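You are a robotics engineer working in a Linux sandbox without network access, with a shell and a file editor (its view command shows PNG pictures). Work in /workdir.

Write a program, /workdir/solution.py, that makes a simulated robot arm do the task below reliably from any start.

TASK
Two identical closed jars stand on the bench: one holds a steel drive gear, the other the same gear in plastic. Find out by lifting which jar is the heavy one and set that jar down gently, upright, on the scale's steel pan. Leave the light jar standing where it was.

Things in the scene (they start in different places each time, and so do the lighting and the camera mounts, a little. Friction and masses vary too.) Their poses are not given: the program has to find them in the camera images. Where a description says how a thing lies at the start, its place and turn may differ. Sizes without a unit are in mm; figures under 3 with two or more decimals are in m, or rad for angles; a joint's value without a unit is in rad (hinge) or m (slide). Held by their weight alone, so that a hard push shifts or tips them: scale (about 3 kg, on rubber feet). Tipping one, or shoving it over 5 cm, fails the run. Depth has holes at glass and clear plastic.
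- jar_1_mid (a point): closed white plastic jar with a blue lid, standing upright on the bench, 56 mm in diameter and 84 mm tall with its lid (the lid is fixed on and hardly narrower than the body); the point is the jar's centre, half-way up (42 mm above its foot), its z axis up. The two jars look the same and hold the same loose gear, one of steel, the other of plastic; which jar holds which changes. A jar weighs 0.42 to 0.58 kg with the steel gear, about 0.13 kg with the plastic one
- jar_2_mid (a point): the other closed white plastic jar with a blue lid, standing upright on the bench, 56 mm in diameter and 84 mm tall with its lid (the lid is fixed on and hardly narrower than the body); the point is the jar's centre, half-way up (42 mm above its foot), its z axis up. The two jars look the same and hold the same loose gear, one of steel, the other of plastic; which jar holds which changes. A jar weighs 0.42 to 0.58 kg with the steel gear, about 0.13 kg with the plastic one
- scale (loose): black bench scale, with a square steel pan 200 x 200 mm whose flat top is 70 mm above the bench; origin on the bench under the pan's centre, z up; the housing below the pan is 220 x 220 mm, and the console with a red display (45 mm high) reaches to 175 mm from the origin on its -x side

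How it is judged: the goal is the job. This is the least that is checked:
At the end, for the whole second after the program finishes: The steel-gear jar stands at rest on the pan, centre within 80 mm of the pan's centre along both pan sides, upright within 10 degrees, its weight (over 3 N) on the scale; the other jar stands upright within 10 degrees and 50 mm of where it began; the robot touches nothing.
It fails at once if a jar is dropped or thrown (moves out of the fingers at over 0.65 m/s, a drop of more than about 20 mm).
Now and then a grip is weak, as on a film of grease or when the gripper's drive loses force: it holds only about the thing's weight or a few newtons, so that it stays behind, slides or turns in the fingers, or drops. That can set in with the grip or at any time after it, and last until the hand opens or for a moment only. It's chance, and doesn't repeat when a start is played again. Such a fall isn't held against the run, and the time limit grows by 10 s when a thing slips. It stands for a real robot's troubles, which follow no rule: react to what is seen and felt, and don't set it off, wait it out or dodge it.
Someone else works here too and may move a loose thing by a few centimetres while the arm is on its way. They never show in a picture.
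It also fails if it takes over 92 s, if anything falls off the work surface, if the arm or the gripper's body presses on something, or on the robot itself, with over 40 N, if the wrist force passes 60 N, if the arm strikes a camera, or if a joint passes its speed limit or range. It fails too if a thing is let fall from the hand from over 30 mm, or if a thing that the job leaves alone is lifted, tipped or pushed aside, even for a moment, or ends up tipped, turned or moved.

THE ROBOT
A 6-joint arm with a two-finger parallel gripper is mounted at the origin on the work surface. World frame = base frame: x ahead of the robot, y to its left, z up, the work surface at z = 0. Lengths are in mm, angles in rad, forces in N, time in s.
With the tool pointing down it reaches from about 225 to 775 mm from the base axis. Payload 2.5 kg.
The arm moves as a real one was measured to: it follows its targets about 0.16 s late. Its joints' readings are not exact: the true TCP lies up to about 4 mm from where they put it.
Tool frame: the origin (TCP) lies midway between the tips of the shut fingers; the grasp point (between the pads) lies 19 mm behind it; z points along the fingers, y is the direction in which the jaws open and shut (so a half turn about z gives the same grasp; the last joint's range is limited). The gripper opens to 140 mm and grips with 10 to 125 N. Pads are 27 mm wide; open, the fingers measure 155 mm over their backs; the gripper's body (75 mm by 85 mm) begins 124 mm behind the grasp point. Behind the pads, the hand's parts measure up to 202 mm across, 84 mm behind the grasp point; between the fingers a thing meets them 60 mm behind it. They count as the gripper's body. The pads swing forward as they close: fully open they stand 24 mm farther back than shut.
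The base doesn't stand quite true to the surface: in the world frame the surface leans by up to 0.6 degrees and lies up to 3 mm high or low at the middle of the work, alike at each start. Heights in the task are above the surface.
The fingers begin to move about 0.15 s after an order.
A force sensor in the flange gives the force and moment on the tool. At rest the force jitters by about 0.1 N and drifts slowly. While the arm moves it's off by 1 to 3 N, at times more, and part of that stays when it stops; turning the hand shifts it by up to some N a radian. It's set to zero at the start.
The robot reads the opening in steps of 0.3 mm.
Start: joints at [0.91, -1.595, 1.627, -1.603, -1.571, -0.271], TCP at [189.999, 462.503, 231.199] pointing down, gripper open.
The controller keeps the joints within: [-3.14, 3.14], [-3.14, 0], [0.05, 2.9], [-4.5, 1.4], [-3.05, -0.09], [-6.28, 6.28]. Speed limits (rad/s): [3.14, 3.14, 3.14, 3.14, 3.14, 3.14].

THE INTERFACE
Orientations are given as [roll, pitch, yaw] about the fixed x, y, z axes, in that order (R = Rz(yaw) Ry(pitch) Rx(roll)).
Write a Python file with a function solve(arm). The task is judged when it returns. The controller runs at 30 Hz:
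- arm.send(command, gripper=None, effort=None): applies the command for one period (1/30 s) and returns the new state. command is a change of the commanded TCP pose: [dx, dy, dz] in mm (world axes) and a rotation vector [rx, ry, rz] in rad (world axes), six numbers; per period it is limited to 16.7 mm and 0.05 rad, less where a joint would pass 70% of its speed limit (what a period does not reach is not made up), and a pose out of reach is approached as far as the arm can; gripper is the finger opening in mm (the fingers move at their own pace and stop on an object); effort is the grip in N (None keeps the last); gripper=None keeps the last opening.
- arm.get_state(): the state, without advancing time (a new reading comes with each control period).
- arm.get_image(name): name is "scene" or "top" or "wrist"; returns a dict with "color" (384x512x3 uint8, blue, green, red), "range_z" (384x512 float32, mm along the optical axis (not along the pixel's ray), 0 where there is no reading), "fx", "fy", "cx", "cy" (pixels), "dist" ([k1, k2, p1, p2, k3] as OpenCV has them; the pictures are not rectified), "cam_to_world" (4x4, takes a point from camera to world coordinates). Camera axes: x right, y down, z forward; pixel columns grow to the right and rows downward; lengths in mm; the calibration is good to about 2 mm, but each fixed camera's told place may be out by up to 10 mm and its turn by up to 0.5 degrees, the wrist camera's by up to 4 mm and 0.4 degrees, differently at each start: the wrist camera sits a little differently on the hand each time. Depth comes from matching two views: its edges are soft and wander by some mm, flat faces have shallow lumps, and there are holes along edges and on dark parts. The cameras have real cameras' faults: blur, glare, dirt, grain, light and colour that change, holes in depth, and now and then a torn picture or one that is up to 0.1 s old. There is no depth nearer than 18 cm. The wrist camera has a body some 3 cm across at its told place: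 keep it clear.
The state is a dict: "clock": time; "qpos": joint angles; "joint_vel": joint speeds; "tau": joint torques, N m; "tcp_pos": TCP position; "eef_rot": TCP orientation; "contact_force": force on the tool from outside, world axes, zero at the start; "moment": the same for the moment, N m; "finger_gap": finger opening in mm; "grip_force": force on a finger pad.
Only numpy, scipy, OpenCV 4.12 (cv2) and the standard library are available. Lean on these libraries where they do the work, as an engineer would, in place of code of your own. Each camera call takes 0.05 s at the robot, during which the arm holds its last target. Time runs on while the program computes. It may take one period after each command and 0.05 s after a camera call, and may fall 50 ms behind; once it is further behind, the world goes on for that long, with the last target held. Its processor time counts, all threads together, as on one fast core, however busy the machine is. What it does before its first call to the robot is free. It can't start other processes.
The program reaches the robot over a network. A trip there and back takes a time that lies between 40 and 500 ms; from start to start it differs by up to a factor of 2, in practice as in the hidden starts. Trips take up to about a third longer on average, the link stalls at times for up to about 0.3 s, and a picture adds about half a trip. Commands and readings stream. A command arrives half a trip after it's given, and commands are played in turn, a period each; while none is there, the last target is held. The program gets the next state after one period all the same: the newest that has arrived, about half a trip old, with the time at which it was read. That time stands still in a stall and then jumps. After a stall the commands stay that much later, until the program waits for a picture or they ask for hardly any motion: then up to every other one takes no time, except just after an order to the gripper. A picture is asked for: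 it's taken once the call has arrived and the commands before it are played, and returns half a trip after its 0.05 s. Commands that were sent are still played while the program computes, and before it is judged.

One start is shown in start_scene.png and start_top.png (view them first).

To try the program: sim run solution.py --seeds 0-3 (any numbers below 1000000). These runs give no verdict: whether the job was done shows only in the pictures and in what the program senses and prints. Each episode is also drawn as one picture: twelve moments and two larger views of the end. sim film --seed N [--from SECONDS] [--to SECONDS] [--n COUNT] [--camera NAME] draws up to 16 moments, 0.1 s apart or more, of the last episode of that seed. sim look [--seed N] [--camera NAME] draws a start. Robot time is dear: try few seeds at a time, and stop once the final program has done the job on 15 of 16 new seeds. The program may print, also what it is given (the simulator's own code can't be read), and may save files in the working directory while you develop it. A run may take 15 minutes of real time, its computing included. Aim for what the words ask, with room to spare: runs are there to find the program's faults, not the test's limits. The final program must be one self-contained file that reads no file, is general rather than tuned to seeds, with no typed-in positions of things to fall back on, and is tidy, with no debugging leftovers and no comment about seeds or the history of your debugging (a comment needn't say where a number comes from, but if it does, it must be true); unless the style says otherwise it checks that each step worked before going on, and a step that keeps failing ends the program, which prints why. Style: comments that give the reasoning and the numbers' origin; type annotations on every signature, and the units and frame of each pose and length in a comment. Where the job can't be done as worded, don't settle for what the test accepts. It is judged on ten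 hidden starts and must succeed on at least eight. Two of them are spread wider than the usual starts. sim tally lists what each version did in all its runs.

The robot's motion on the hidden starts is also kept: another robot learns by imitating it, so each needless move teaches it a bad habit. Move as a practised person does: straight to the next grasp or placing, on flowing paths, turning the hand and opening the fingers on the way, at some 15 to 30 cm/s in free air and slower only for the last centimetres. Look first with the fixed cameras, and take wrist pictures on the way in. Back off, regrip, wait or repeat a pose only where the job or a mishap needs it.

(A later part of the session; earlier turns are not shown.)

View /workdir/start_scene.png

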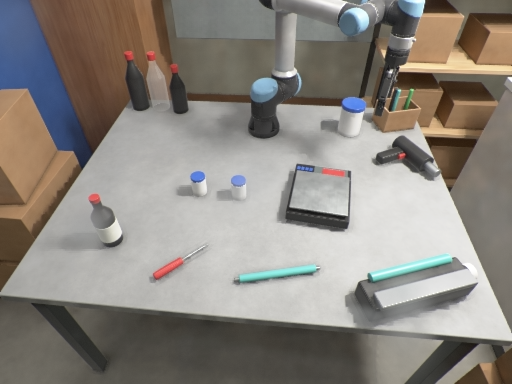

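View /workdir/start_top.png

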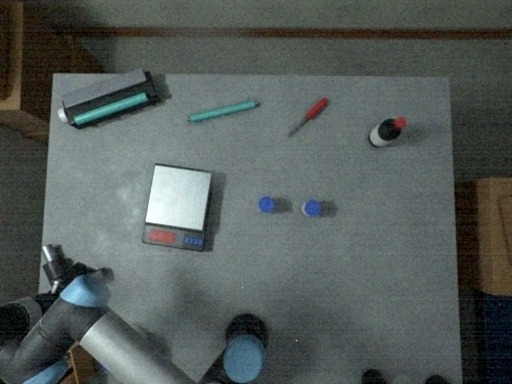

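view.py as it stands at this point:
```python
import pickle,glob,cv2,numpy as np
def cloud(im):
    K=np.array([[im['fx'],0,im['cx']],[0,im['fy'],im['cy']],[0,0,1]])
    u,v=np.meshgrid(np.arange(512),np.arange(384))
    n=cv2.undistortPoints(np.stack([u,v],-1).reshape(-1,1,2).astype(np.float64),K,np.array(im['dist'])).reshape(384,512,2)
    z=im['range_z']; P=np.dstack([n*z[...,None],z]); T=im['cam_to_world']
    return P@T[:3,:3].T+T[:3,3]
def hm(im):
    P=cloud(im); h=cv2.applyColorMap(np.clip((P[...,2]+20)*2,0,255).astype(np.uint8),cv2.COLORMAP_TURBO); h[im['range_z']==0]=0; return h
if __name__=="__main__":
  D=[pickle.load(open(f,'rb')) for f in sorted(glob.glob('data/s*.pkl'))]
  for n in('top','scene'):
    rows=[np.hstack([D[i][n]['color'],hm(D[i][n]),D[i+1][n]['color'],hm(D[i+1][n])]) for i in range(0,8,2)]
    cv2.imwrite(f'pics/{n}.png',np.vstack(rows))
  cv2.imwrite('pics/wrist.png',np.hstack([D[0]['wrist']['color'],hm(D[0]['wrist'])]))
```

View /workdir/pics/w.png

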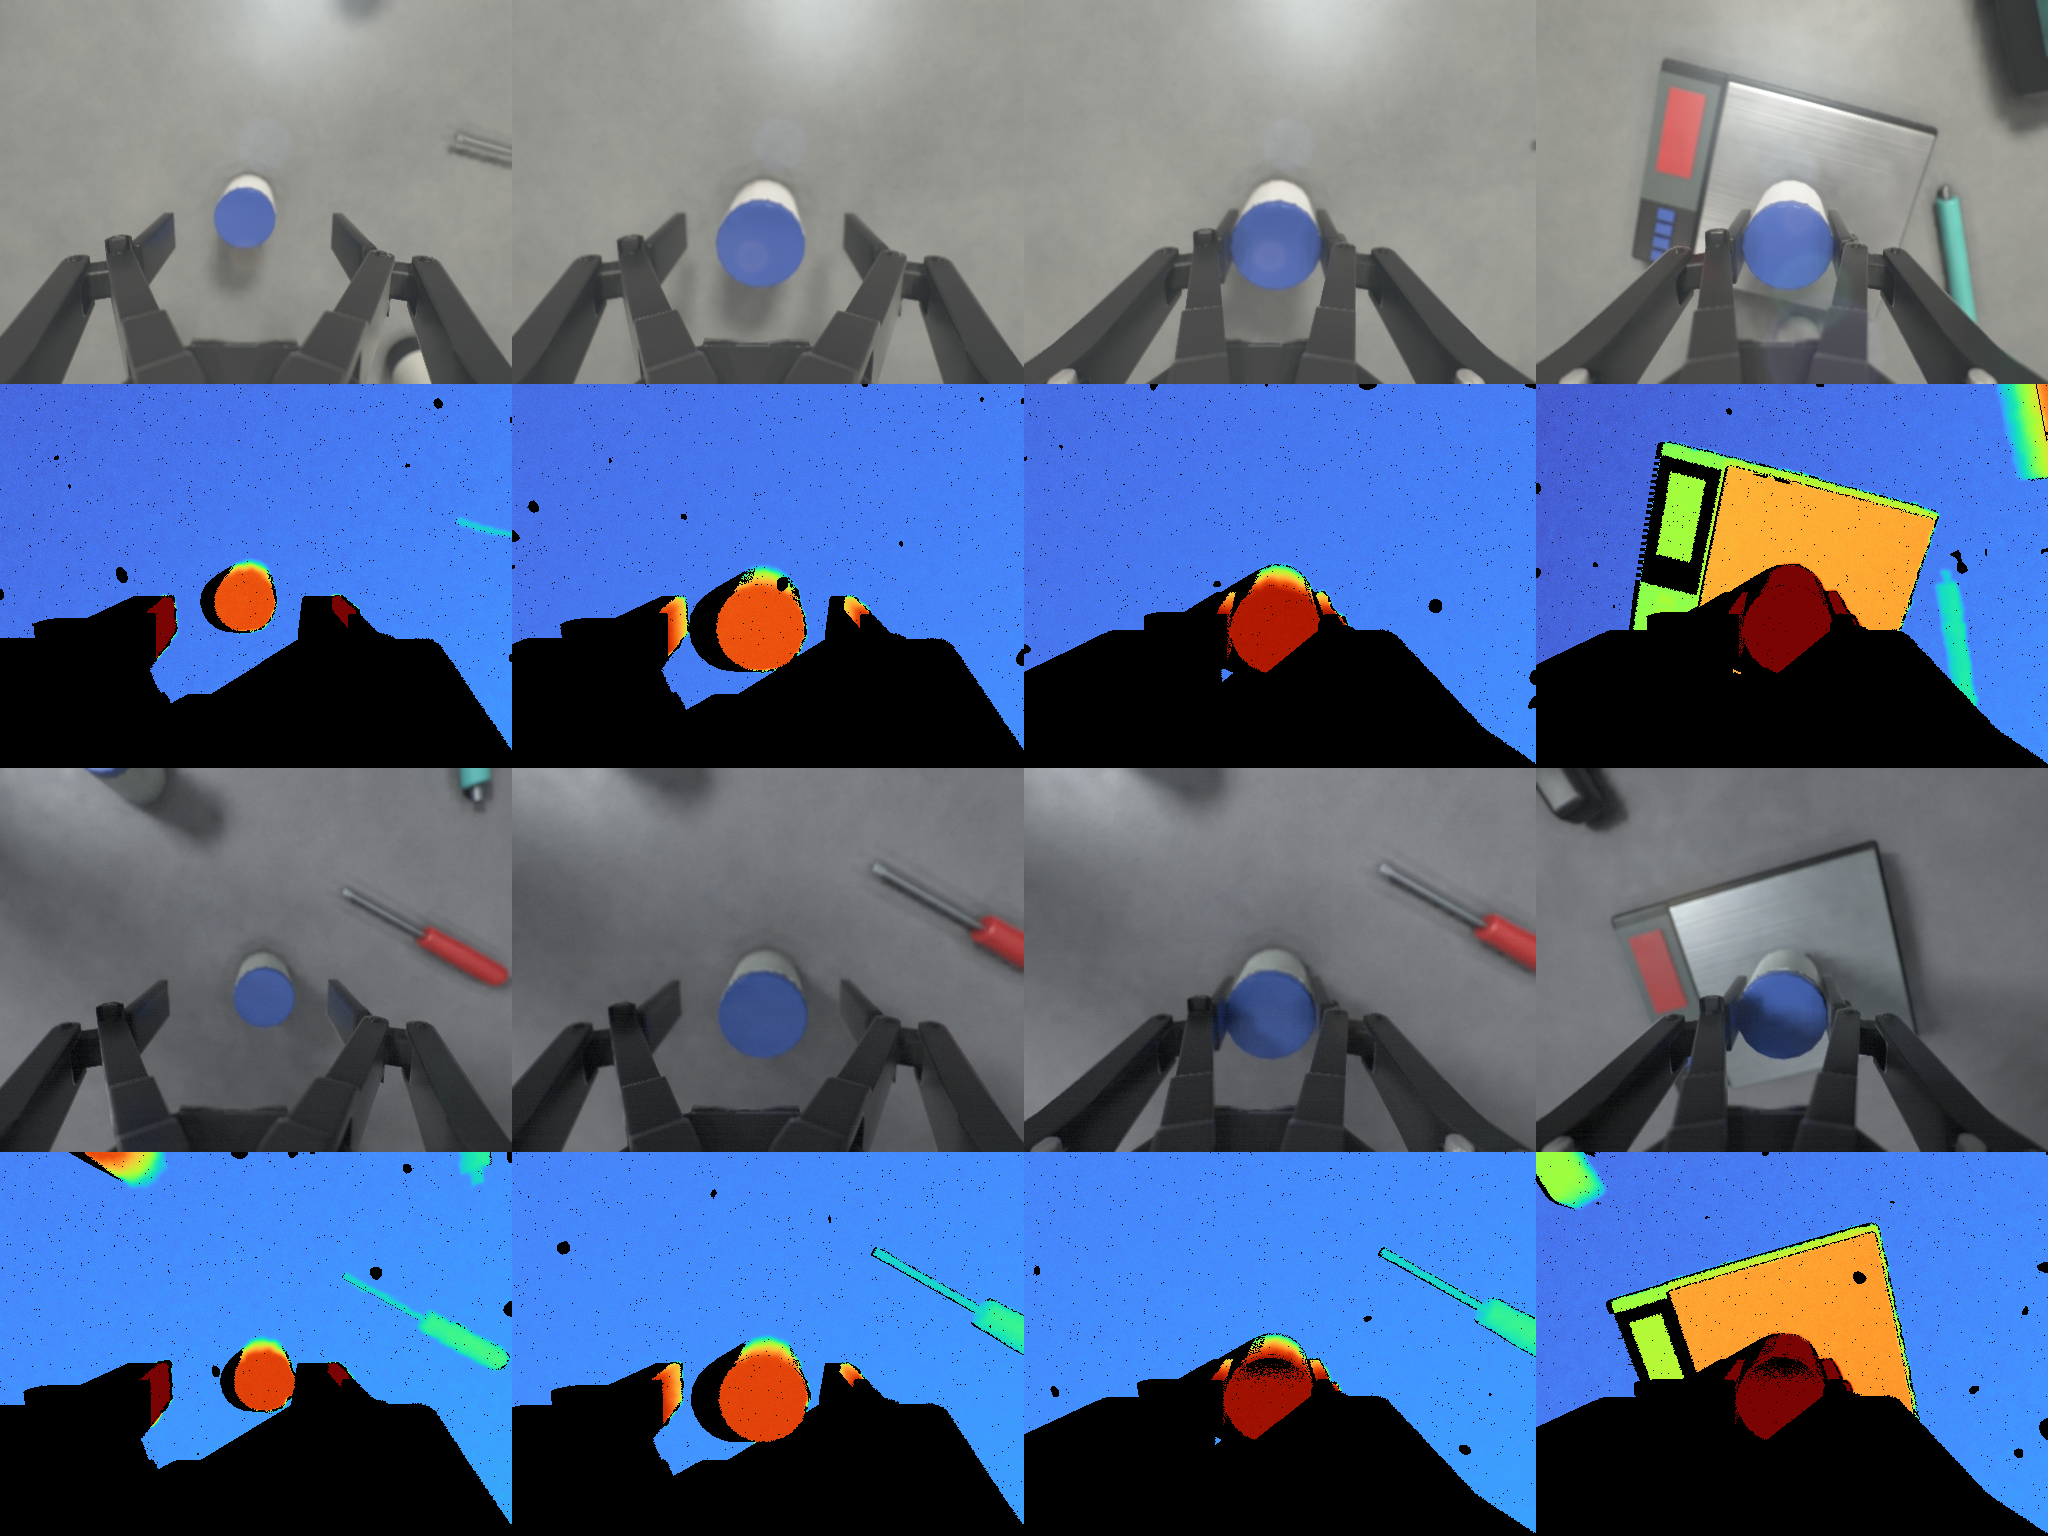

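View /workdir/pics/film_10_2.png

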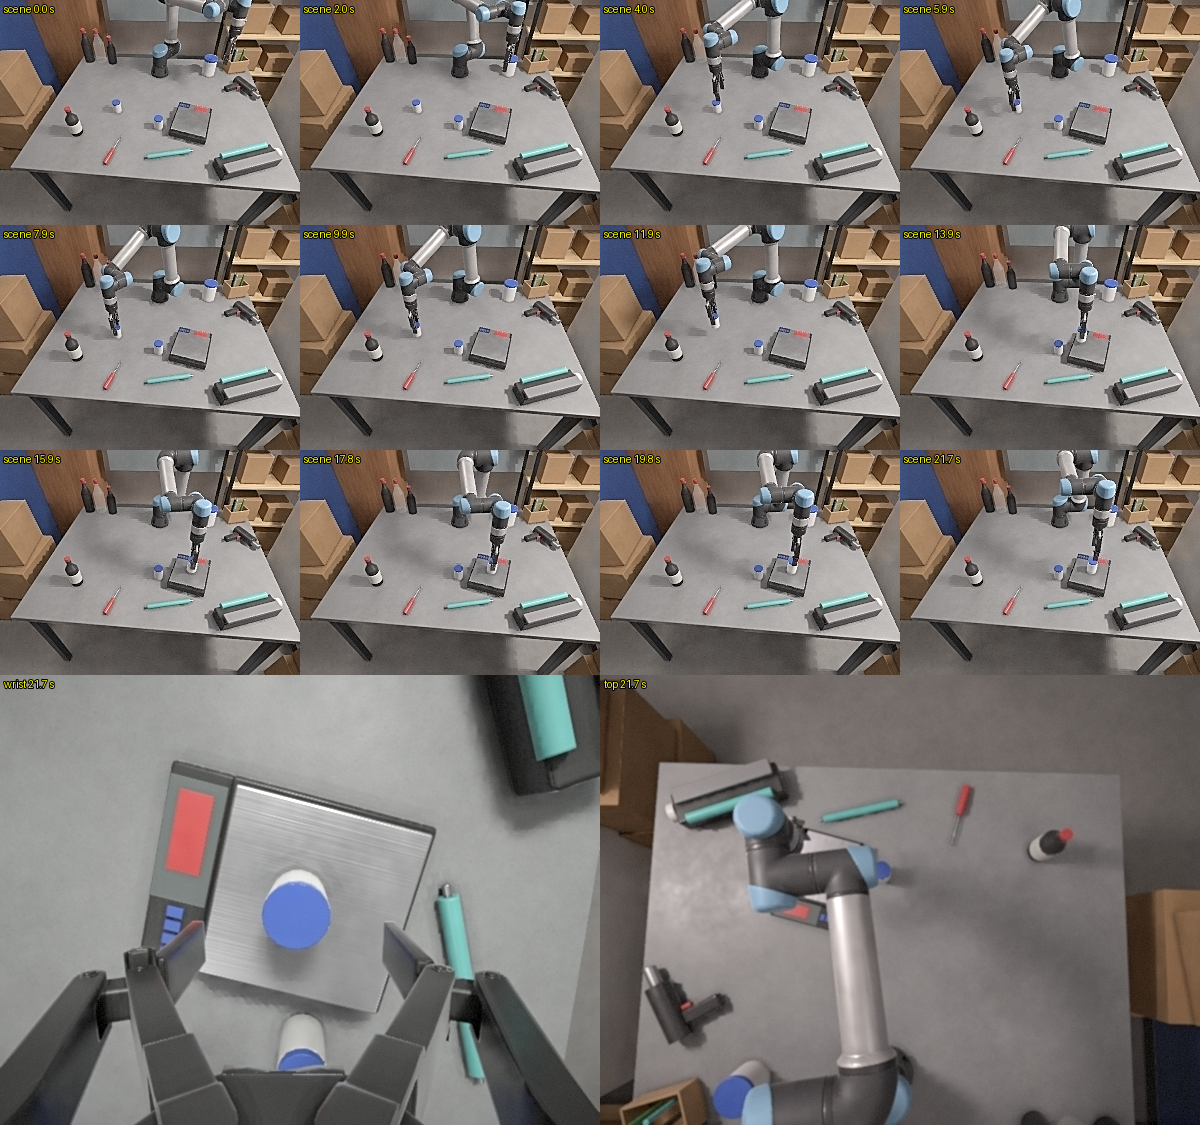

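```bash
cd /workdir; cat > solution.py <<'E'
"""Weigh two look-alike jars by lifting them and set the heavy one on the scale.

Units are mm, rad, N and s. Positions and rotations are in the world (base) frame
unless a comment says otherwise. A "height" is measured from the bench as fitted in
the same picture, which cancels most of a camera's error; a "z" is a world coordinate.
"""
from __future__ import annotations

from dataclasses import dataclass
from functools import lru_cache
from typing import Any, Callable, NamedTuple

import cv2
import numpy as np
from scipy.ndimage import convolve1d
from scipy.spatial.transform import Rotation, Slerp

# From the task's description (mm).
JAR_RADIUS = 28.0
JAR_HEIGHT = 84.0
PAN_SIDE = 200.0
PAN_HEIGHT = 70.0
REACH = 775.0
PERIOD = 1 / 30  # s

# Half-way between the light jar (1.3 N) and the lightest heavy one (4.1 N).
HEAVY = 2.7  # N
# Holds the heaviest jar (5.7 N) several times over, yet is low enough for the jar to
# slide in the pads if it should meet something, which caps the wrist force.
EFFORT = 25.0  # N
# TCP below the lid's top (mm): the deepest grip that leaves the lid beyond the wrist
# camera's 180 mm blind range, so that a slip can be measured.
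GRIP_DEPTH = 47.0
WEIGH_LIFT = 20.0  # mm: plainly off the bench, and no harm if the jar slides out
HOVER = 30.0  # mm between TCP and lid, or foot and pan, for the picture on the way in
HEADROOM = 40.0  # mm over things passed: about as far as a jar can slide and still be held
PAN_TOLERANCE = 60.0  # mm from the pan's centre; the task allows 80

TRAVEL, APPROACH, LOWER = 260.0, 150.0, 80.0  # mm/s
# Contact is stiff (measured: about 10 N/mm) and is felt about 0.3 s late, so the last
# millimetres at this speed (mm/s) press with about 10 N.
CREEP = 3.5
TURN_RATE = 1.0  # rad/s, of the 1.5 rad/s the controller accepts
TRIES = 3  # per step
MAX_LIFTS = 6  # per job; two are enough when nothing goes wrong

UP = np.array([0.0, 0.0, 1.0])


class Mishap(Exception):
    """A step went wrong, but finding the jar afresh may mend it."""


class Failure(Exception):
    """The job cannot go on."""


# ------------------------------------------------------------------------- seeing


@lru_cache(maxsize=None)
def pixel_rays(size: tuple[int, ...], lens: tuple[float, ...], stride: int) -> np.ndarray:
    """Each stride-th pixel's ray at unit depth (camera frame); lens is fx, fy, cx, cy, dist."""
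    fx, fy, cx, cy, *dist = lens
    v, u = np.mgrid[0:size[0]:stride, 0:size[1]:stride].astype(np.float32)
    matrix = np.array([[fx, 0, cx], [0, fy, cy], [0, 0, 1]])
    xy = cv2.undistortPoints(np.dstack([u, v]).reshape(-1, 1, 2), matrix, np.array(dist))
    return np.column_stack([xy[:, 0], np.ones(len(xy))])


def fit_plane(points: np.ndarray, bands: tuple[float, ...]) -> np.ndarray:
    """(a, b, c) of z = a x + b y + c (mm), refitted to the points within each band (mm)."""
    design = np.column_stack([points[:, :2], np.ones(len(points))])
    plane = np.array([0.0, 0.0, np.median(points[:, 2])])
    for band in bands:
        keep = np.abs(design @ plane - points[:, 2]) < band
        plane = np.linalg.lstsq(design[keep], points[keep, 2], rcond=None)[0]
    return plane


class View:
    """One picture as world points (mm), and as a map of heights seen from above."""

    def __init__(self, image: dict[str, Any], close_up: bool) -> None:
        # A wrist pixel spans about 1 mm, a fixed camera's 3 to 5 mm.
        stride, self.cell = (2, 2.5) if close_up else (1, 5.0)
        lens = (image["fx"], image["fy"], image["cx"], image["cy"], *image["dist"])
        rays = pixel_rays(image["range_z"].shape, lens, stride)
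        depth = image["range_z"][::stride, ::stride].ravel()
        colour = image["color"][::stride, ::stride].reshape(-1, 3).astype(np.float32)
        pose = np.asarray(image["cam_to_world"])
        points = (rays * depth[:, None]) @ pose[:3, :3].T + pose[:3, 3]
        # Keep what is on the bench and in reach, and leave out the raised arm.
        keep = ((depth > 0) & (np.hypot(points[:, 0], points[:, 1]) < REACH + PAN_SIDE / 2)
                & (points[:, 2] > -40) & (points[:, 2] < 260))
        self.points = points[keep]
        self.blue = colour[keep, 0] > 1.3 * colour[keep, 2] + 10
        low = self.points[self.points[:, 2] < 35]
        if len(low) < 1000:
            raise Mishap("the picture does not show the bench")
        self.bench = fit_plane(low[::11], (15.0, 10.0, 7.0))
        self.height = self.points[:, 2] - self.points[:, :2] @ self.bench[:2] - self.bench[2]

        self.origin = self.points[:, :2].min(axis=0)  # xy of cell (0, 0)
        cells = np.rint((self.points[:, :2] - self.origin) / self.cell).astype(int)
        self.map = np.full(cells.max(axis=0) + 1, np.nan)  # NaN where nothing was seen
        np.fmax.at(self.map, tuple(cells.T), self.height)

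    def bench_z(self, xy: np.ndarray) -> float:
        """The bench's z at xy (mm)."""
        return float(xy @ self.bench[:2] + self.bench[2])

    def within(self, xy: np.ndarray, radius: float) -> np.ndarray:
        """Mask of the points within radius of the vertical through xy (mm)."""
        return np.hypot(*(self.points[:, :2] - xy).T) < radius

    def _offsets(self, reach: float) -> np.ndarray:
        """x and y offsets (mm) of the cells of a kernel that extends by reach (mm)."""
        n = int(reach / self.cell) + 1
        return np.mgrid[-n:n + 1, -n:n + 1] * self.cell

    @staticmethod
    def _mean(values: np.ndarray, shape: np.ndarray) -> np.ndarray:
        """Mean of a map under a shape, for every placing of the shape."""
        kernel = (shape / shape.sum()).astype(np.float32)
        return cv2.filter2D(values.astype(np.float32), -1, kernel, borderType=cv2.BORDER_CONSTANT)

    def _level(self, height: float) -> np.ndarray:
        """+1 where the map is at this height (mm), -1 where lower, 0 where hidden.

        The band is three times the fixed cameras' measured depth noise. As hidden cells
        count for nothing, a shape matched to this finds a partly covered thing's true centre.
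        """
        return (np.abs(self.map - height) < 10).astype(np.float32) - (self.map <= height - 10)

    def lids(self, base: float) -> list[np.ndarray]:
        """Lid centres (xyz, mm) of jars standing at height base (mm), likeliest first.

        Shape decides, since glare can bleach a lid; blue only ranks the finds.
        """
        radius = np.hypot(*self._offsets(JAR_RADIUS + 16))
        disc = self._mean(self._level(base + JAR_HEIGHT), radius < JAR_RADIUS - 2)
        ring = (radius > JAR_RADIUS + 6) & (radius < JAR_RADIUS + 16)
        score = disc - self._mean(self.map > base + JAR_HEIGHT - 24, ring)
        count, labels = cv2.connectedComponents((score > 0.25).astype(np.uint8))
        found = []
        for label in range(1, count):
            local = np.where(labels == label, score, 0.0)
            xy = self.origin + self.cell * np.argwhere(local > local.max() - 0.05).mean(axis=0)
            top = self.within(xy, JAR_RADIUS - 6) & (np.abs(self.height - base - JAR_HEIGHT) < 12)
            if top.any():
                lid = np.append(xy, np.median(self.points[top, 2]))
                found.append((local.max() + self.blue[top].mean(), lid))
        return [lid for _, lid in sorted(found, key=lambda item: -item[0])]

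    def pan(self, min_seen: float) -> np.ndarray | None:
        """The pan's centre (xy, mm), if at least the share min_seen of it shows."""
        level = self._level(PAN_HEIGHT)
        dx, dy = self._offsets(0.85 * PAN_SIDE)
        best, centre = 0.0, None
        for turn in np.radians(np.arange(0, 90, 10)):
            c, s = np.cos(turn), np.sin(turn)
            distance = np.maximum(np.abs(c * dx + s * dy), np.abs(c * dy - s * dx))
            inside = self._mean(level, distance < PAN_SIDE / 2)
            border = self._mean(level, np.abs(distance - PAN_SIDE / 2 - 10) < 10)
            # The border has 0.44 of the square's area: each cell then weighs the same.
            score = np.where(inside > min_seen, inside - 0.44 * border, 0.0)
            if score.max() > best:
                best = score.max()
                centre = self.origin + self.cell * np.argwhere(score > best - 0.005).mean(axis=0)
        return centre

    def held_foot_z(self, tcp: np.ndarray) -> float | None:
        """z (mm) of the lowest point of the jar between the fingers at tcp, if one is there."""
        lid = self.points[self.within(tcp[:2], JAR_RADIUS - 8) & (self.points[:, 2] > tcp[2])]
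        if len(lid) < 60:
            return None
        plane = fit_plane(lid, (8.0, 3.0, 2.0))
        tilt = np.arctan(np.hypot(*plane[:2]))  # a jar that has turned lands on its rim
        top = tcp[:2] @ plane[:2] + plane[2]
        return float(top - JAR_HEIGHT * np.cos(tilt) - JAR_RADIUS * np.sin(tilt))


# ------------------------------------------------------------------------- moving


class Leg(NamedTuple):
    """A straight piece of a path."""

    pos: np.ndarray  # TCP at its end, mm
    speed: float  # mm/s
    rot: Rotation | None = None  # tool orientation at its end; None keeps it


def at(xy: np.ndarray, z: float) -> np.ndarray:
    """The point at z over (or under) xy, all in mm."""
    return np.array([xy[0], xy[1], z])


def pointing_down(yaw: float) -> Rotation:
    """Tool orientation with the fingers down and the tool's x axis at this yaw (rad)."""
    return Rotation.from_euler("xyz", [np.pi, 0.0, yaw])


class Robot:
    """The arm, with a record of the TCP pose last commanded (mm, world frame)."""

    def __init__(self, arm: Any) -> None:
        self.arm = arm
        self.state = arm.get_state()
        self.pos = np.array(self.state["tcp_pos"], dtype=float)
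        self.rot = Rotation.from_euler("xyz", self.state["eef_rot"])

    @property
    def force_z(self) -> float:
        """Upward force on the tool (N)."""
        return float(self.state["contact_force"][2])

    @property
    def gap(self) -> float:
        """Finger opening (mm)."""
        return float(self.state["finger_gap"])

    def step(self, pos: np.ndarray, rot: Rotation, opening: float | None = None) -> None:
        """Command a TCP pose, and a finger opening (mm), for one period."""
        change = np.concatenate([pos - self.pos, (rot * self.rot.inv()).as_rotvec()])
        self.state = self.arm.send(change, opening, EFFORT)
        self.pos, self.rot = pos, rot

    def hold(self, opening: float | None = None) -> None:
        """Stay put for one period, ordering a finger opening (mm) if one is given."""
        self.step(self.pos, self.rot, opening)

    def move(self, legs: list[Leg], blend: float, opening: float | None = None,
             stop: Callable[[], bool] | None = None) -> bool:
        """Run through the legs without halting; True if stop() cut the move short.

        Averaging the path over blend (s) rounds its corners and eases it in and out.
        """
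        times, points, rots = [0.0], [self.pos], [self.rot]
        for leg in legs:
            rot = rots[-1] if leg.rot is None else leg.rot
            turn = (rot * rots[-1].inv()).magnitude()
            length = np.linalg.norm(leg.pos - points[-1])
            times.append(times[-1] + max(length / leg.speed, turn / TURN_RATE, 1e-3))
            points.append(leg.pos)
            rots.append(rot)
        window = np.hanning(2 * round(blend / PERIOD / 2) + 1)
        lead = len(window) // 2 - 1
        clock = np.arange(1 - lead, np.ceil(times[-1] / PERIOD) + lead + 1) * PERIOD
        knots = np.column_stack([points, times])  # the time column paces the turning
        path = np.column_stack([np.interp(clock, times, column) for column in knots.T])
        path = convolve1d(path, window / window.sum(), axis=0, mode="nearest")
        turns = Slerp(times, Rotation.concatenate(rots))(np.clip(path[:, 3], 0.0, times[-1]))
        for i, pos in enumerate(path[:, :3]):
            self.step(pos, turns[i], opening)
            if stop is not None and stop():
                return True
        return False

    def unload(self, opening: float | None = None) -> None:
        """After a touch, take back the travel that was commanded but is not yet made."""
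        ahead = np.asarray(self.state["tcp_pos"]) - self.pos
        for _ in range(steps := int(np.linalg.norm(ahead) / 15) + 1):  # 16.7 mm a period at most
            self.step(self.pos + ahead / steps, self.rot, opening)

    def look(self, camera: str) -> View:
        """Take a picture."""
        view = View(self.arm.get_image(camera), close_up=camera == "wrist")
        self.state = self.arm.get_state()
        return view

    def close(self) -> float | None:
        """Close on a jar; returns the empty hand's force_z (N), or None if the grip is bad.

        The pads swing forward and press the jar on the bench with some newtons, so the
        tare is read in the moments before they reach it.
        """
        tare = [self.force_z]
        for _ in range(round(2.0 / PERIOD)):
            self.hold(0.0)
            if self.gap > 2 * JAR_RADIUS + 15:
                tare.append(self.force_z)
            elif self.state["grip_force"] > 0.7 * EFFORT or not self.holding():
                if self.gap < 2 * JAR_RADIUS + 4:
                    return float(np.median(tare)) if self.holding() else None
        return None

    def holding(self) -> bool:
        """Whether the fingers are still kept apart by a jar."""
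        return self.gap > 2 * JAR_RADIUS - 8

    def release(self, opening: float) -> None:
        """Open to opening (mm) and return as soon as the pads have left the jar."""
        for _ in range(round(2.0 / PERIOD)):
            self.hold(opening)
            if self.gap > 2 * JAR_RADIUS + 6:
                return
        raise Failure("the gripper does not open")


# ------------------------------------------------------------------------- the job


@dataclass
class Jar:
    """What is known about one jar."""

    xy: np.ndarray  # mm
    base: float = 0.0  # height of what it stands on, mm
    weight: float | None = None  # N, once it has been lifted


class Job:
    """Knows where things are, and weighs and places the jars."""

    def __init__(self, robot: Robot) -> None:
        self.robot = robot
        self.opening = 0.0  # mm, as chosen for the present grasp
        for camera in ("top", "scene") * TRIES:
            try:
                view = robot.look(camera)
            except Mishap:
                continue
            lids, pan = view.lids(0.0)[:2], view.pan(min_seen=0.4)
            if len(lids) == 2 and pan is not None:
                break
        else:
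            raise Failure("the fixed cameras do not show two jars and the scale")
        self.pan = pan  # xy, mm
        # The nearer jar goes first: if it is the heavy one, the other need not be touched.
        self.jars = sorted((Jar(lid[:2]) for lid in lids),
                           key=lambda jar: np.linalg.norm(jar.xy - robot.pos[:2]))
        # All else that stands up from the bench, as rows of x, y and height (mm).
        keep = (view.height > 20) & ~view.within(robot.pos[:2], 130.0)  # not the hand itself
        for jar in self.jars:
            keep &= ~view.within(jar.xy, JAR_RADIUS + 17)
        self.clutter = np.column_stack([view.points[keep, :2], view.height[keep]])

    def other(self, jar: Jar) -> Jar:
        """The second jar of the pair."""
        return self.jars[1] if jar is self.jars[0] else self.jars[0]

    def obstacles(self, jar: Jar) -> np.ndarray:
        """Everything but this jar, as rows of x, y and height (mm)."""
        other = self.other(jar)
        angles = np.linspace(0, 2 * np.pi, 24, endpoint=False)
        rim = JAR_RADIUS * np.column_stack([np.cos(angles), np.sin(angles), 0 * angles])
        return np.vstack([self.clutter, at(other.xy, other.base + JAR_HEIGHT) + rim])

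    def tallest(self, jar: Jar, goal: np.ndarray, margin: float) -> float:
        """Greatest height within margin of the line from the hand to goal (xy); all mm."""
        points = self.obstacles(jar)
        start = self.robot.pos[:2]
        line = goal - start
        along = np.clip((points[:, :2] - start) @ line / max(line @ line, 1.0), 0.0, 1.0)
        near = np.hypot(*(points[:, :2] - start - along[:, None] * line).T) < margin
        return float(points[near, 2].max(initial=0.0))

    def plan_grasp(self, jar: Jar) -> Rotation:
        """Choose the finger opening and the tool's yaw: room first, then the least turning."""
        points = self.obstacles(jar) - at(jar.xy, jar.base + JAR_HEIGHT - GRIP_DEPTH)
        points = points[(np.hypot(points[:, 0], points[:, 1]) < 180) & (points[:, 2] > -10)]
        x, y, rise = points.T
        yaw_now = self.robot.rot.as_euler("xyz")[2]
        options = []
        for opening in (120.0, 90.0):
            # The hand's half sizes along tool x and y, by height over the TCP: pads,
            # linkage, body and (along x) the camera.
            half_x = np.interp(rise, [50, 100, 140, 190], [14, 20, 43, 85])
            half_y = np.interp(rise, [50, 100], [opening / 2 + 8, 101])
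            for turn in np.radians(np.arange(-90, 91, 10)):
                c, s = np.cos(yaw_now + turn), np.sin(yaw_now + turn)
                out = np.abs([c * x + s * y, c * y - s * x]) - [half_x, half_y]
                # 40 mm of room covers the cameras' errors; more is worth no turning.
                room = np.hypot(*np.maximum(out, 0.0)).min(initial=40.0)
                options.append((room + 0.6 * opening - 8 * abs(turn), opening, turn))
        _, self.opening, turn = max(options)
        return pointing_down(yaw_now + turn)

    def find_lid(self, jar: Jar, view: View) -> np.ndarray | None:
        """This jar's lid centre (xyz, mm) in the view, allowing for a move of some cm."""
        lids = [lid for lid in view.lids(jar.base)
                if np.linalg.norm(lid[:2] - jar.xy)
                < min(90.0, np.linalg.norm(lid[:2] - self.other(jar).xy) + 20.0)]
        return min(lids, key=lambda lid: np.linalg.norm(lid[:2] - jar.xy), default=None)

    def sight_lid(self, jar: Jar) -> np.ndarray:
        """Find the jar with the wrist camera; returns its lid's centre (xyz, mm)."""
        for _ in range(2):  # a picture may be torn
            lid = self.find_lid(jar, self.robot.look("wrist"))
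            if lid is not None:
                jar.xy = lid[:2]
                return lid
        raise Mishap("the jar is not where it was seen")

    def reach_for(self, jar: Jar) -> None:
        """Bring the open fingers down on either side of the jar."""
        robot = self.robot
        rot = self.plan_grasp(jar)
        hover = at(jar.xy, jar.base + JAR_HEIGHT + HOVER)
        cruise = max(hover[2] + 20, self.tallest(jar, jar.xy, 90.0) + HEADROOM)
        legs = [Leg(at(robot.pos, cruise), TRAVEL)] if robot.pos[2] < cruise else []
        legs += [Leg(at(jar.xy, cruise), TRAVEL, rot), Leg(hover, APPROACH)]
        # Fingers that are still beside a jar keep their opening until they are clear of it.
        robot.move(legs, 0.6, self.opening)

        planned = jar.xy
        lid = self.sight_lid(jar)
        if np.linalg.norm(jar.xy - planned) > 25:  # more than the fixed camera errs: it was moved
            rot = self.plan_grasp(jar)
        idle = robot.force_z
        legs = [Leg(lid + 10 * UP, APPROACH, rot), Leg(lid - GRIP_DEPTH * UP, APPROACH)]
        if robot.move(legs, 0.45, self.opening, stop=lambda: robot.force_z - idle > 10):
            robot.unload()
            raise Mishap("the fingers met something on the way down")

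    def grasp(self, jar: Jar) -> float:
        """Close on the jar between the fingers; returns the empty hand's force_z (N)."""
        robot = self.robot
        for _ in range(TRIES):
            # The jar may have been moved since the last picture, and a pad is only 27 mm wide.
            target = self.sight_lid(jar) - GRIP_DEPTH * UP
            if np.linalg.norm(target - robot.pos) > 6:
                robot.move([Leg(target, LOWER)], 0.3)
                continue
            tare = robot.close()
            if tare is not None:
                return tare
            print("The grip is weak or empty: gripping again.")
            robot.release(self.opening)
        raise Mishap("no good grip on the jar")

    def lift(self, jar: Jar) -> float:
        """Grasp, lift and weigh the jar; returns its foot's clearance (mm)."""
        robot = self.robot
        for _ in range(TRIES):
            tare = self.grasp(jar)
            robot.move([Leg(robot.pos + WEIGH_LIFT * UP, LOWER)], 0.3)
            view = robot.look("wrist")
            readings = [robot.force_z]
            for _ in range(4):
                robot.hold()
                readings.append(robot.force_z)
            foot_z = view.held_foot_z(robot.pos)
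            if foot_z is None or not robot.holding():
                raise Mishap("the jar is not in the hand")
            # A heavy jar that stays behind feels light, so only a jar seen to hang counts.
            clearance = foot_z - view.bench_z(jar.xy) - jar.base
            weight = tare - float(np.median(readings))
            hangs = clearance > 6 and weight > 0.4 and np.ptp(readings) < 2.0
            firm = clearance > WEIGH_LIFT - 7 and robot.state["grip_force"] > 0.7 * EFFORT
            print(f"DBG t={robot.state['clock']:.1f} clearance {clearance:.1f} w {weight:.2f} ptp {np.ptp(readings):.2f} grip {robot.state['grip_force']:.1f}")
            if hangs and (firm or weight < HEAVY):
                jar.weight = weight
                print(f"The jar at {np.round(jar.xy)} mm weighs {weight:.1f} N.")
                return clearance
            print("The jar slips in the fingers: gripping again.")
            if clearance > 3:
                self.set_down(robot.pos[:2], clearance)
            else:
                robot.release(self.opening)
            robot.move([Leg(at(robot.pos, view.bench_z(jar.xy) + jar.base + JAR_HEIGHT - GRIP_DEPTH), LOWER)], 0.3)
        raise Mishap("the jar keeps slipping")

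    def set_down(self, xy: np.ndarray, clearance: float) -> None:
        """Lower the held jar at xy by its clearance (mm) until it is felt to land, and let go."""
        robot = self.robot
        landing = at(xy, robot.pos[2] - clearance)
        hanging = robot.force_z
        legs = [Leg(landing + 2 * UP, LOWER), Leg(landing - 8 * UP, CREEP)]
        if np.linalg.norm(xy - robot.pos[:2]) > 5:  # sideways only while well clear
            legs.insert(0, Leg(landing + clearance / 2 * UP, APPROACH))
        # 3 N is above the sensor's error at these speeds.
        landed = robot.move(legs, 0.4, stop=lambda: robot.force_z - hanging > 3 or not robot.holding())
        print(f"DBG landed {landed} dz {robot.state['tcp_pos'][2]-landing[2]:.1f}")
        robot.unload(self.opening)
        robot.release(self.opening)
        if not landed:
            raise Mishap("the jar was not felt to land")

    def put_on_scale(self, jar: Jar, clearance: float) -> None:
        """Carry the jar, which hangs by clearance (mm) over its place, to the pan."""
        robot = self.robot
        foot_to_tcp = robot.pos[2] - jar.base - clearance
        cruise = foot_to_tcp + max(PAN_HEIGHT, self.tallest(jar, self.pan, 60.0)) + HEADROOM
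        legs = [Leg(at(robot.pos, cruise), TRAVEL), Leg(at(self.pan, cruise), TRAVEL),
                Leg(at(self.pan, foot_to_tcp + PAN_HEIGHT + HOVER), LOWER)]
        dropped = robot.move(legs, 0.6, stop=lambda: not robot.holding())
        jar.xy = np.array(robot.state["tcp_pos"][:2])
        if dropped:
            raise Mishap("the jar slid out of the hand")

        # The scale may have been moved, and the jar may have slid: look at both.
        for _ in range(TRIES):
            view = robot.look("wrist")
            pan, foot_z = view.pan(min_seen=0.12), view.held_foot_z(robot.pos)
            if not robot.holding():
                raise Mishap("the jar slid out of the hand")
            if pan is not None and foot_z is not None:
                break
        else:
            raise Failure("the wrist camera does not show the pan and the jar over it")
        print(f"DBG pan {self.pan.round()} -> {pan.round()}")
        self.pan = pan
        top = view.within(pan, PAN_SIDE / 2) & (np.abs(view.height - PAN_HEIGHT) < 8)
        pan_z = view.bench_z(pan) + float(np.median(view.height[top]))
        jar.xy, jar.base = pan, PAN_HEIGHT
        self.set_down(pan, foot_z - pan_z)

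        robot.move([Leg(at(pan, pan_z + JAR_HEIGHT + HOVER), APPROACH)], 0.45)
        self.sight_lid(jar)
        if not self.on_pan(jar):
            raise Mishap("the jar stands off the pan's centre")

    def on_pan(self, jar: Jar) -> bool:
        """Whether the jar was last seen standing well inside the pan."""
        return jar.base == PAN_HEIGHT and np.linalg.norm(jar.xy - self.pan) < PAN_TOLERANCE

    def find_again(self, jar: Jar) -> None:
        """After a mishap, raise the open hand and find where the jar stands now."""
        robot = self.robot
        robot.release(120.0)
        robot.move([Leg(at(robot.pos, max(robot.pos[2], PAN_HEIGHT + JAR_HEIGHT + HOVER)), APPROACH)], 0.45)
        for camera in ("wrist", "scene", "top") * 2:
            view = robot.look(camera)
            found = [Jar(lid[:2], base) for base in (0.0, PAN_HEIGHT) for lid in view.lids(base)
                     if np.linalg.norm(lid[:2] - self.other(jar).xy) > 1.5 * JAR_RADIUS
                     and np.linalg.norm(lid[:2] - jar.xy) < 250]
            if found:
                seen = min(found, key=lambda seen: np.linalg.norm(seen.xy - jar.xy))
                jar.xy, jar.base = seen.xy, seen.base
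                return
        raise Failure("the jar is nowhere to be seen standing")

    def run(self) -> None:
        """Lift the jars in turn until the heavy one is in the hand, and put it on the pan."""
        jar = self.jars[0]
        for _ in range(MAX_LIFTS):
            try:
                self.reach_for(jar)
                clearance = self.lift(jar)
                if jar.weight < HEAVY:
                    self.set_down(self.robot.pos[:2], clearance)
                    jar = self.other(jar)
                    continue
                self.put_on_scale(jar, clearance)
            except Mishap as mishap:
                print(f"Mishap: {mishap}.")
                self.find_again(jar)
            if self.on_pan(jar):
                print(f"DBG t={self.robot.state['clock']:.1f} off {np.linalg.norm(jar.xy - self.pan):.1f}")
                return
        raise Failure(f"no heavy jar on the pan after {MAX_LIFTS} tries")


def solve(arm: Any) -> None:
    """Entry point: do the job, or print why it could not be done."""
    try:
        Job(Robot(arm)).run()
        print("Done: the heavy jar stands on the pan.")
    except (Failure, Mishap) as reason:
        print(f"Stopped: {reason}.")
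E
cat > t1.py <<'E'
import pickle,glob,time,numpy as np,solution as S
for f in sorted(glob.glob('data/s*.pkl')):
    d=pickle.load(open(f,'rb'))
    for n in('top','scene'):
        t=time.process_time();v=S.View(d[n],False);t1=time.process_time();l=v.lids(0);t2=time.process_time();p=v.pan(.4);t3=time.process_time()
        print(n,[x.round() for x in l],p.round() if p is not None else None,[x.round() for x in v.lids(70)],np.round([t1-t,t2-t1,t3-t2],3))
for f in sorted(glob.glob('exp/e*.pkl')):
    log,ims=pickle.load(open(f,'rb'))
    for tag,im,s in ims:
        t=time.process_time();v=S.View(im,tag not in('top','scene'));t1=time.process_time();l=v.lids(0);t2=time.process_time();p=v.pan(.12);t3=time.process_time()
        fz=v.held_foot_z(s['tcp_pos']);bz=v.bench_z(s['tcp_pos'][:2])
        top=(abs(v.height-70)<8)&v.within(s['tcp_pos'][:2],100)
        print(tag,s['tcp_pos'].round(1),'camz',round(im['cam_to_world'][2,3]-s['tcp_pos'][2],1),[x.round(1) for x in l],p,[x.round() for x in v.lids(70)],'foot',fz and round(fz,1),'bench',round(bz,1),'panh',top.any() and np.median(v.height[top]).round(1),np.round([t1-t,t2-t1,t3-t2],3))
E
python3 t1.py
```

```text
top [array([ 594., -228.,   86.]), array([597.,  57.,  85.])] [512. 252.] [] [0.337 0.152 0.155]
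scene [array([ 587., -228.,   96.]), array([582.,  60.,  96.])] [500. 260.] [] [0.172 0.096 0.38 ]
top [array([486.,  12.,  76.]), array([ 611., -201.,   73.])] [429. 350.] [] [0.145 0.067 0.298]
scene [array([ 624., -210.,   73.]), array([497.,   1.,  73.])] [437. 333.] [array([  7., 408., 138.])] [0.104 0.096 0.335]
top [array([ 572., -231.,   70.]), array([ 569., -141.,   71.])] [497. 304.] [] [0.131 0.066 0.303]
scene [array([ 576., -234.,   86.]), array([ 573., -144.,   87.])] [489. 309.] [array([ -8., 409., 156.]), array([  4., 389., 156.])] [0.087 0.095 0.378]
top [array([ 361., -253.,   89.]), array([555., -94.,  88.])] [388. 262.] [] [0.12  0.079 0.303]
scene [array([557., -89.,  78.]), array([ 362., -246.,   81.])] [389. 269.] [] [0.096 0.083 0.385]
top [array([ 485., -258.,   89.]), array([603.,  34.,  88.])] [600. 227.] [] [0.117 0.078 0.298]
scene [array([595.,  40.,  74.]), array([ 470., -258.,   69.])] [584. 229.] [array([ 677., -458.,  143.])] [0.121 0.095 0.382]
top [array([ 462., -287.,   75.]), array([ 475., -148.,   73.])] [521. 397.] [array([ 676., -463.,  147.])] [0.128 0.078 0.303]
scene [array([ 474., -294.,   91.]), array([ 482., -149.,   86.])] [522. 386.] [] [0.086 0.095 0.377]
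top [array([ 511., -338.,   87.]), array([561.,  33.,  83.])] [513. 247.] [array([ 721., -446.,  160.])] [0.134 0.067 0.295]
scene [array([ 521., -335.,   84.]), array([570.,  31.,  84.])] [520. 253.] [array([ 10., 383., 150.])] [0.102 0.082 0.34 ]
top [array([ 619., -358.,   83.]), array([592., -11.,  79.])] [474. 177.] [] [0.176 0.08  0.289]
scene [array([579.,  -1.,  79.]), array([ 606., -349.,   76.])] [462. 192.] [array([ -8., 405., 148.]), array([ 697., -498.,  150.])] [0.102 0.096 0.383]
top [190.  462.5 231.2] camz 987.7 [array([ 485.4, -258.5,   89.4]), array([602.9,  34. ,  87.8])] [600.39212941 226.54609714] [] foot None bench 1.5 panh 65.5 [0.183 0.094 0.276]
hover [ 485.3 -255.9  125. ] camz 224.8 [array([ 477.9, -264.7,   83.9])] None [] foot None bench -0.3 panh 73.1 [0.023 0.016 0.094]
bottom [ 478.4 -263.3   35.4] camz 228.5 [array([ 477.4, -265.9,   83.9])] None [] foot -0.3 bench -0.4 panh 70.6 [0.016 0.013 0.078]
closed [ 478.5 -263.5   35.3] camz 224.6 [array([ 477. , -264. ,   83.9])] None [] foot -0.5 bench -0.4 panh 70.9 [0.017 0.013 0.073]
lifted [ 478.2 -263.1   54.1] camz 221.1 [] None [] foot 14.8 bench -0.3 panh 70.1 [0.017 0.005 0.079]
scene [ 478.1 -263.1   54.5] camz 888.6 [array([593.2,  38.4,  73. ])] [585.72504392 230.94019882] [] foot None bench -11.5 panh 69.7 [0.118 0.079 0.391]
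pan [595.2 224.6 139.4] camz 224.6 [] [611.3021653  223.07241529] [] foot 103.6 bench -2.1 panh 70.3 [0.015 0.008 0.091]
end [595.7 225.  199.5] camz 220.6 [] [613.45563762 214.53367887] [array([598., 222., 152.])] foot None bench -2.3 panh 70.3 [0.013 0.008 0.094]
top [190.  462.5 231.2] camz 977.9 [array([485.8,  11.8,  75.9]), array([ 610.8, -200.7,   72.5])] [429.17434405 350.10881592] [] foot None bench -9.3 panh 70.5 [0.188 0.067 0.297]
hover [ 608.8 -197.8  125. ] camz 224.8 [array([ 618.5, -216.5,   87.8])] None [] foot None bench 4.3 panh 72.2 [0.014 0.013 0.079]
bottom [ 618.4 -214.6   35.7] camz 228.2 [array([ 618.6, -217.4,   87.1])] None [] foot 2.8 bench 3.7 panh 71.2 [0.015 0.011 0.062]
closed [ 618.7 -214.9   35.2] camz 224.7 [array([ 614.3, -215.2,   87. ])] None [] foot 2.4 bench 3.7 panh 71.3 [0.016 0.012 0.061]
lifted [ 618.4 -214.6   53.7] camz 221.3 [] None [] foot 17.6 bench 3.8 panh 70.4 [0.015 0.004 0.076]
scene [ 618.3 -214.6   54.5] camz 864.8 [] [440.83489622 335.52084161] [] foot 67.0 bench -8.7 panh 71.1 [0.094 0.066 0.402]
pan [425.7 346.  139.6] camz 224.6 [] [436.56211115 345.53103157] [] foot 106.7 bench 1.0 panh 69.8 [0.015 0.008 0.106]
end [425.9 346.7 199. ] camz 220.9 [] [431.68277911 339.4719883 ] [array([424., 345., 155.])] foot None bench 1.4 panh 69.7 [0.014 0.008 0.112]
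```

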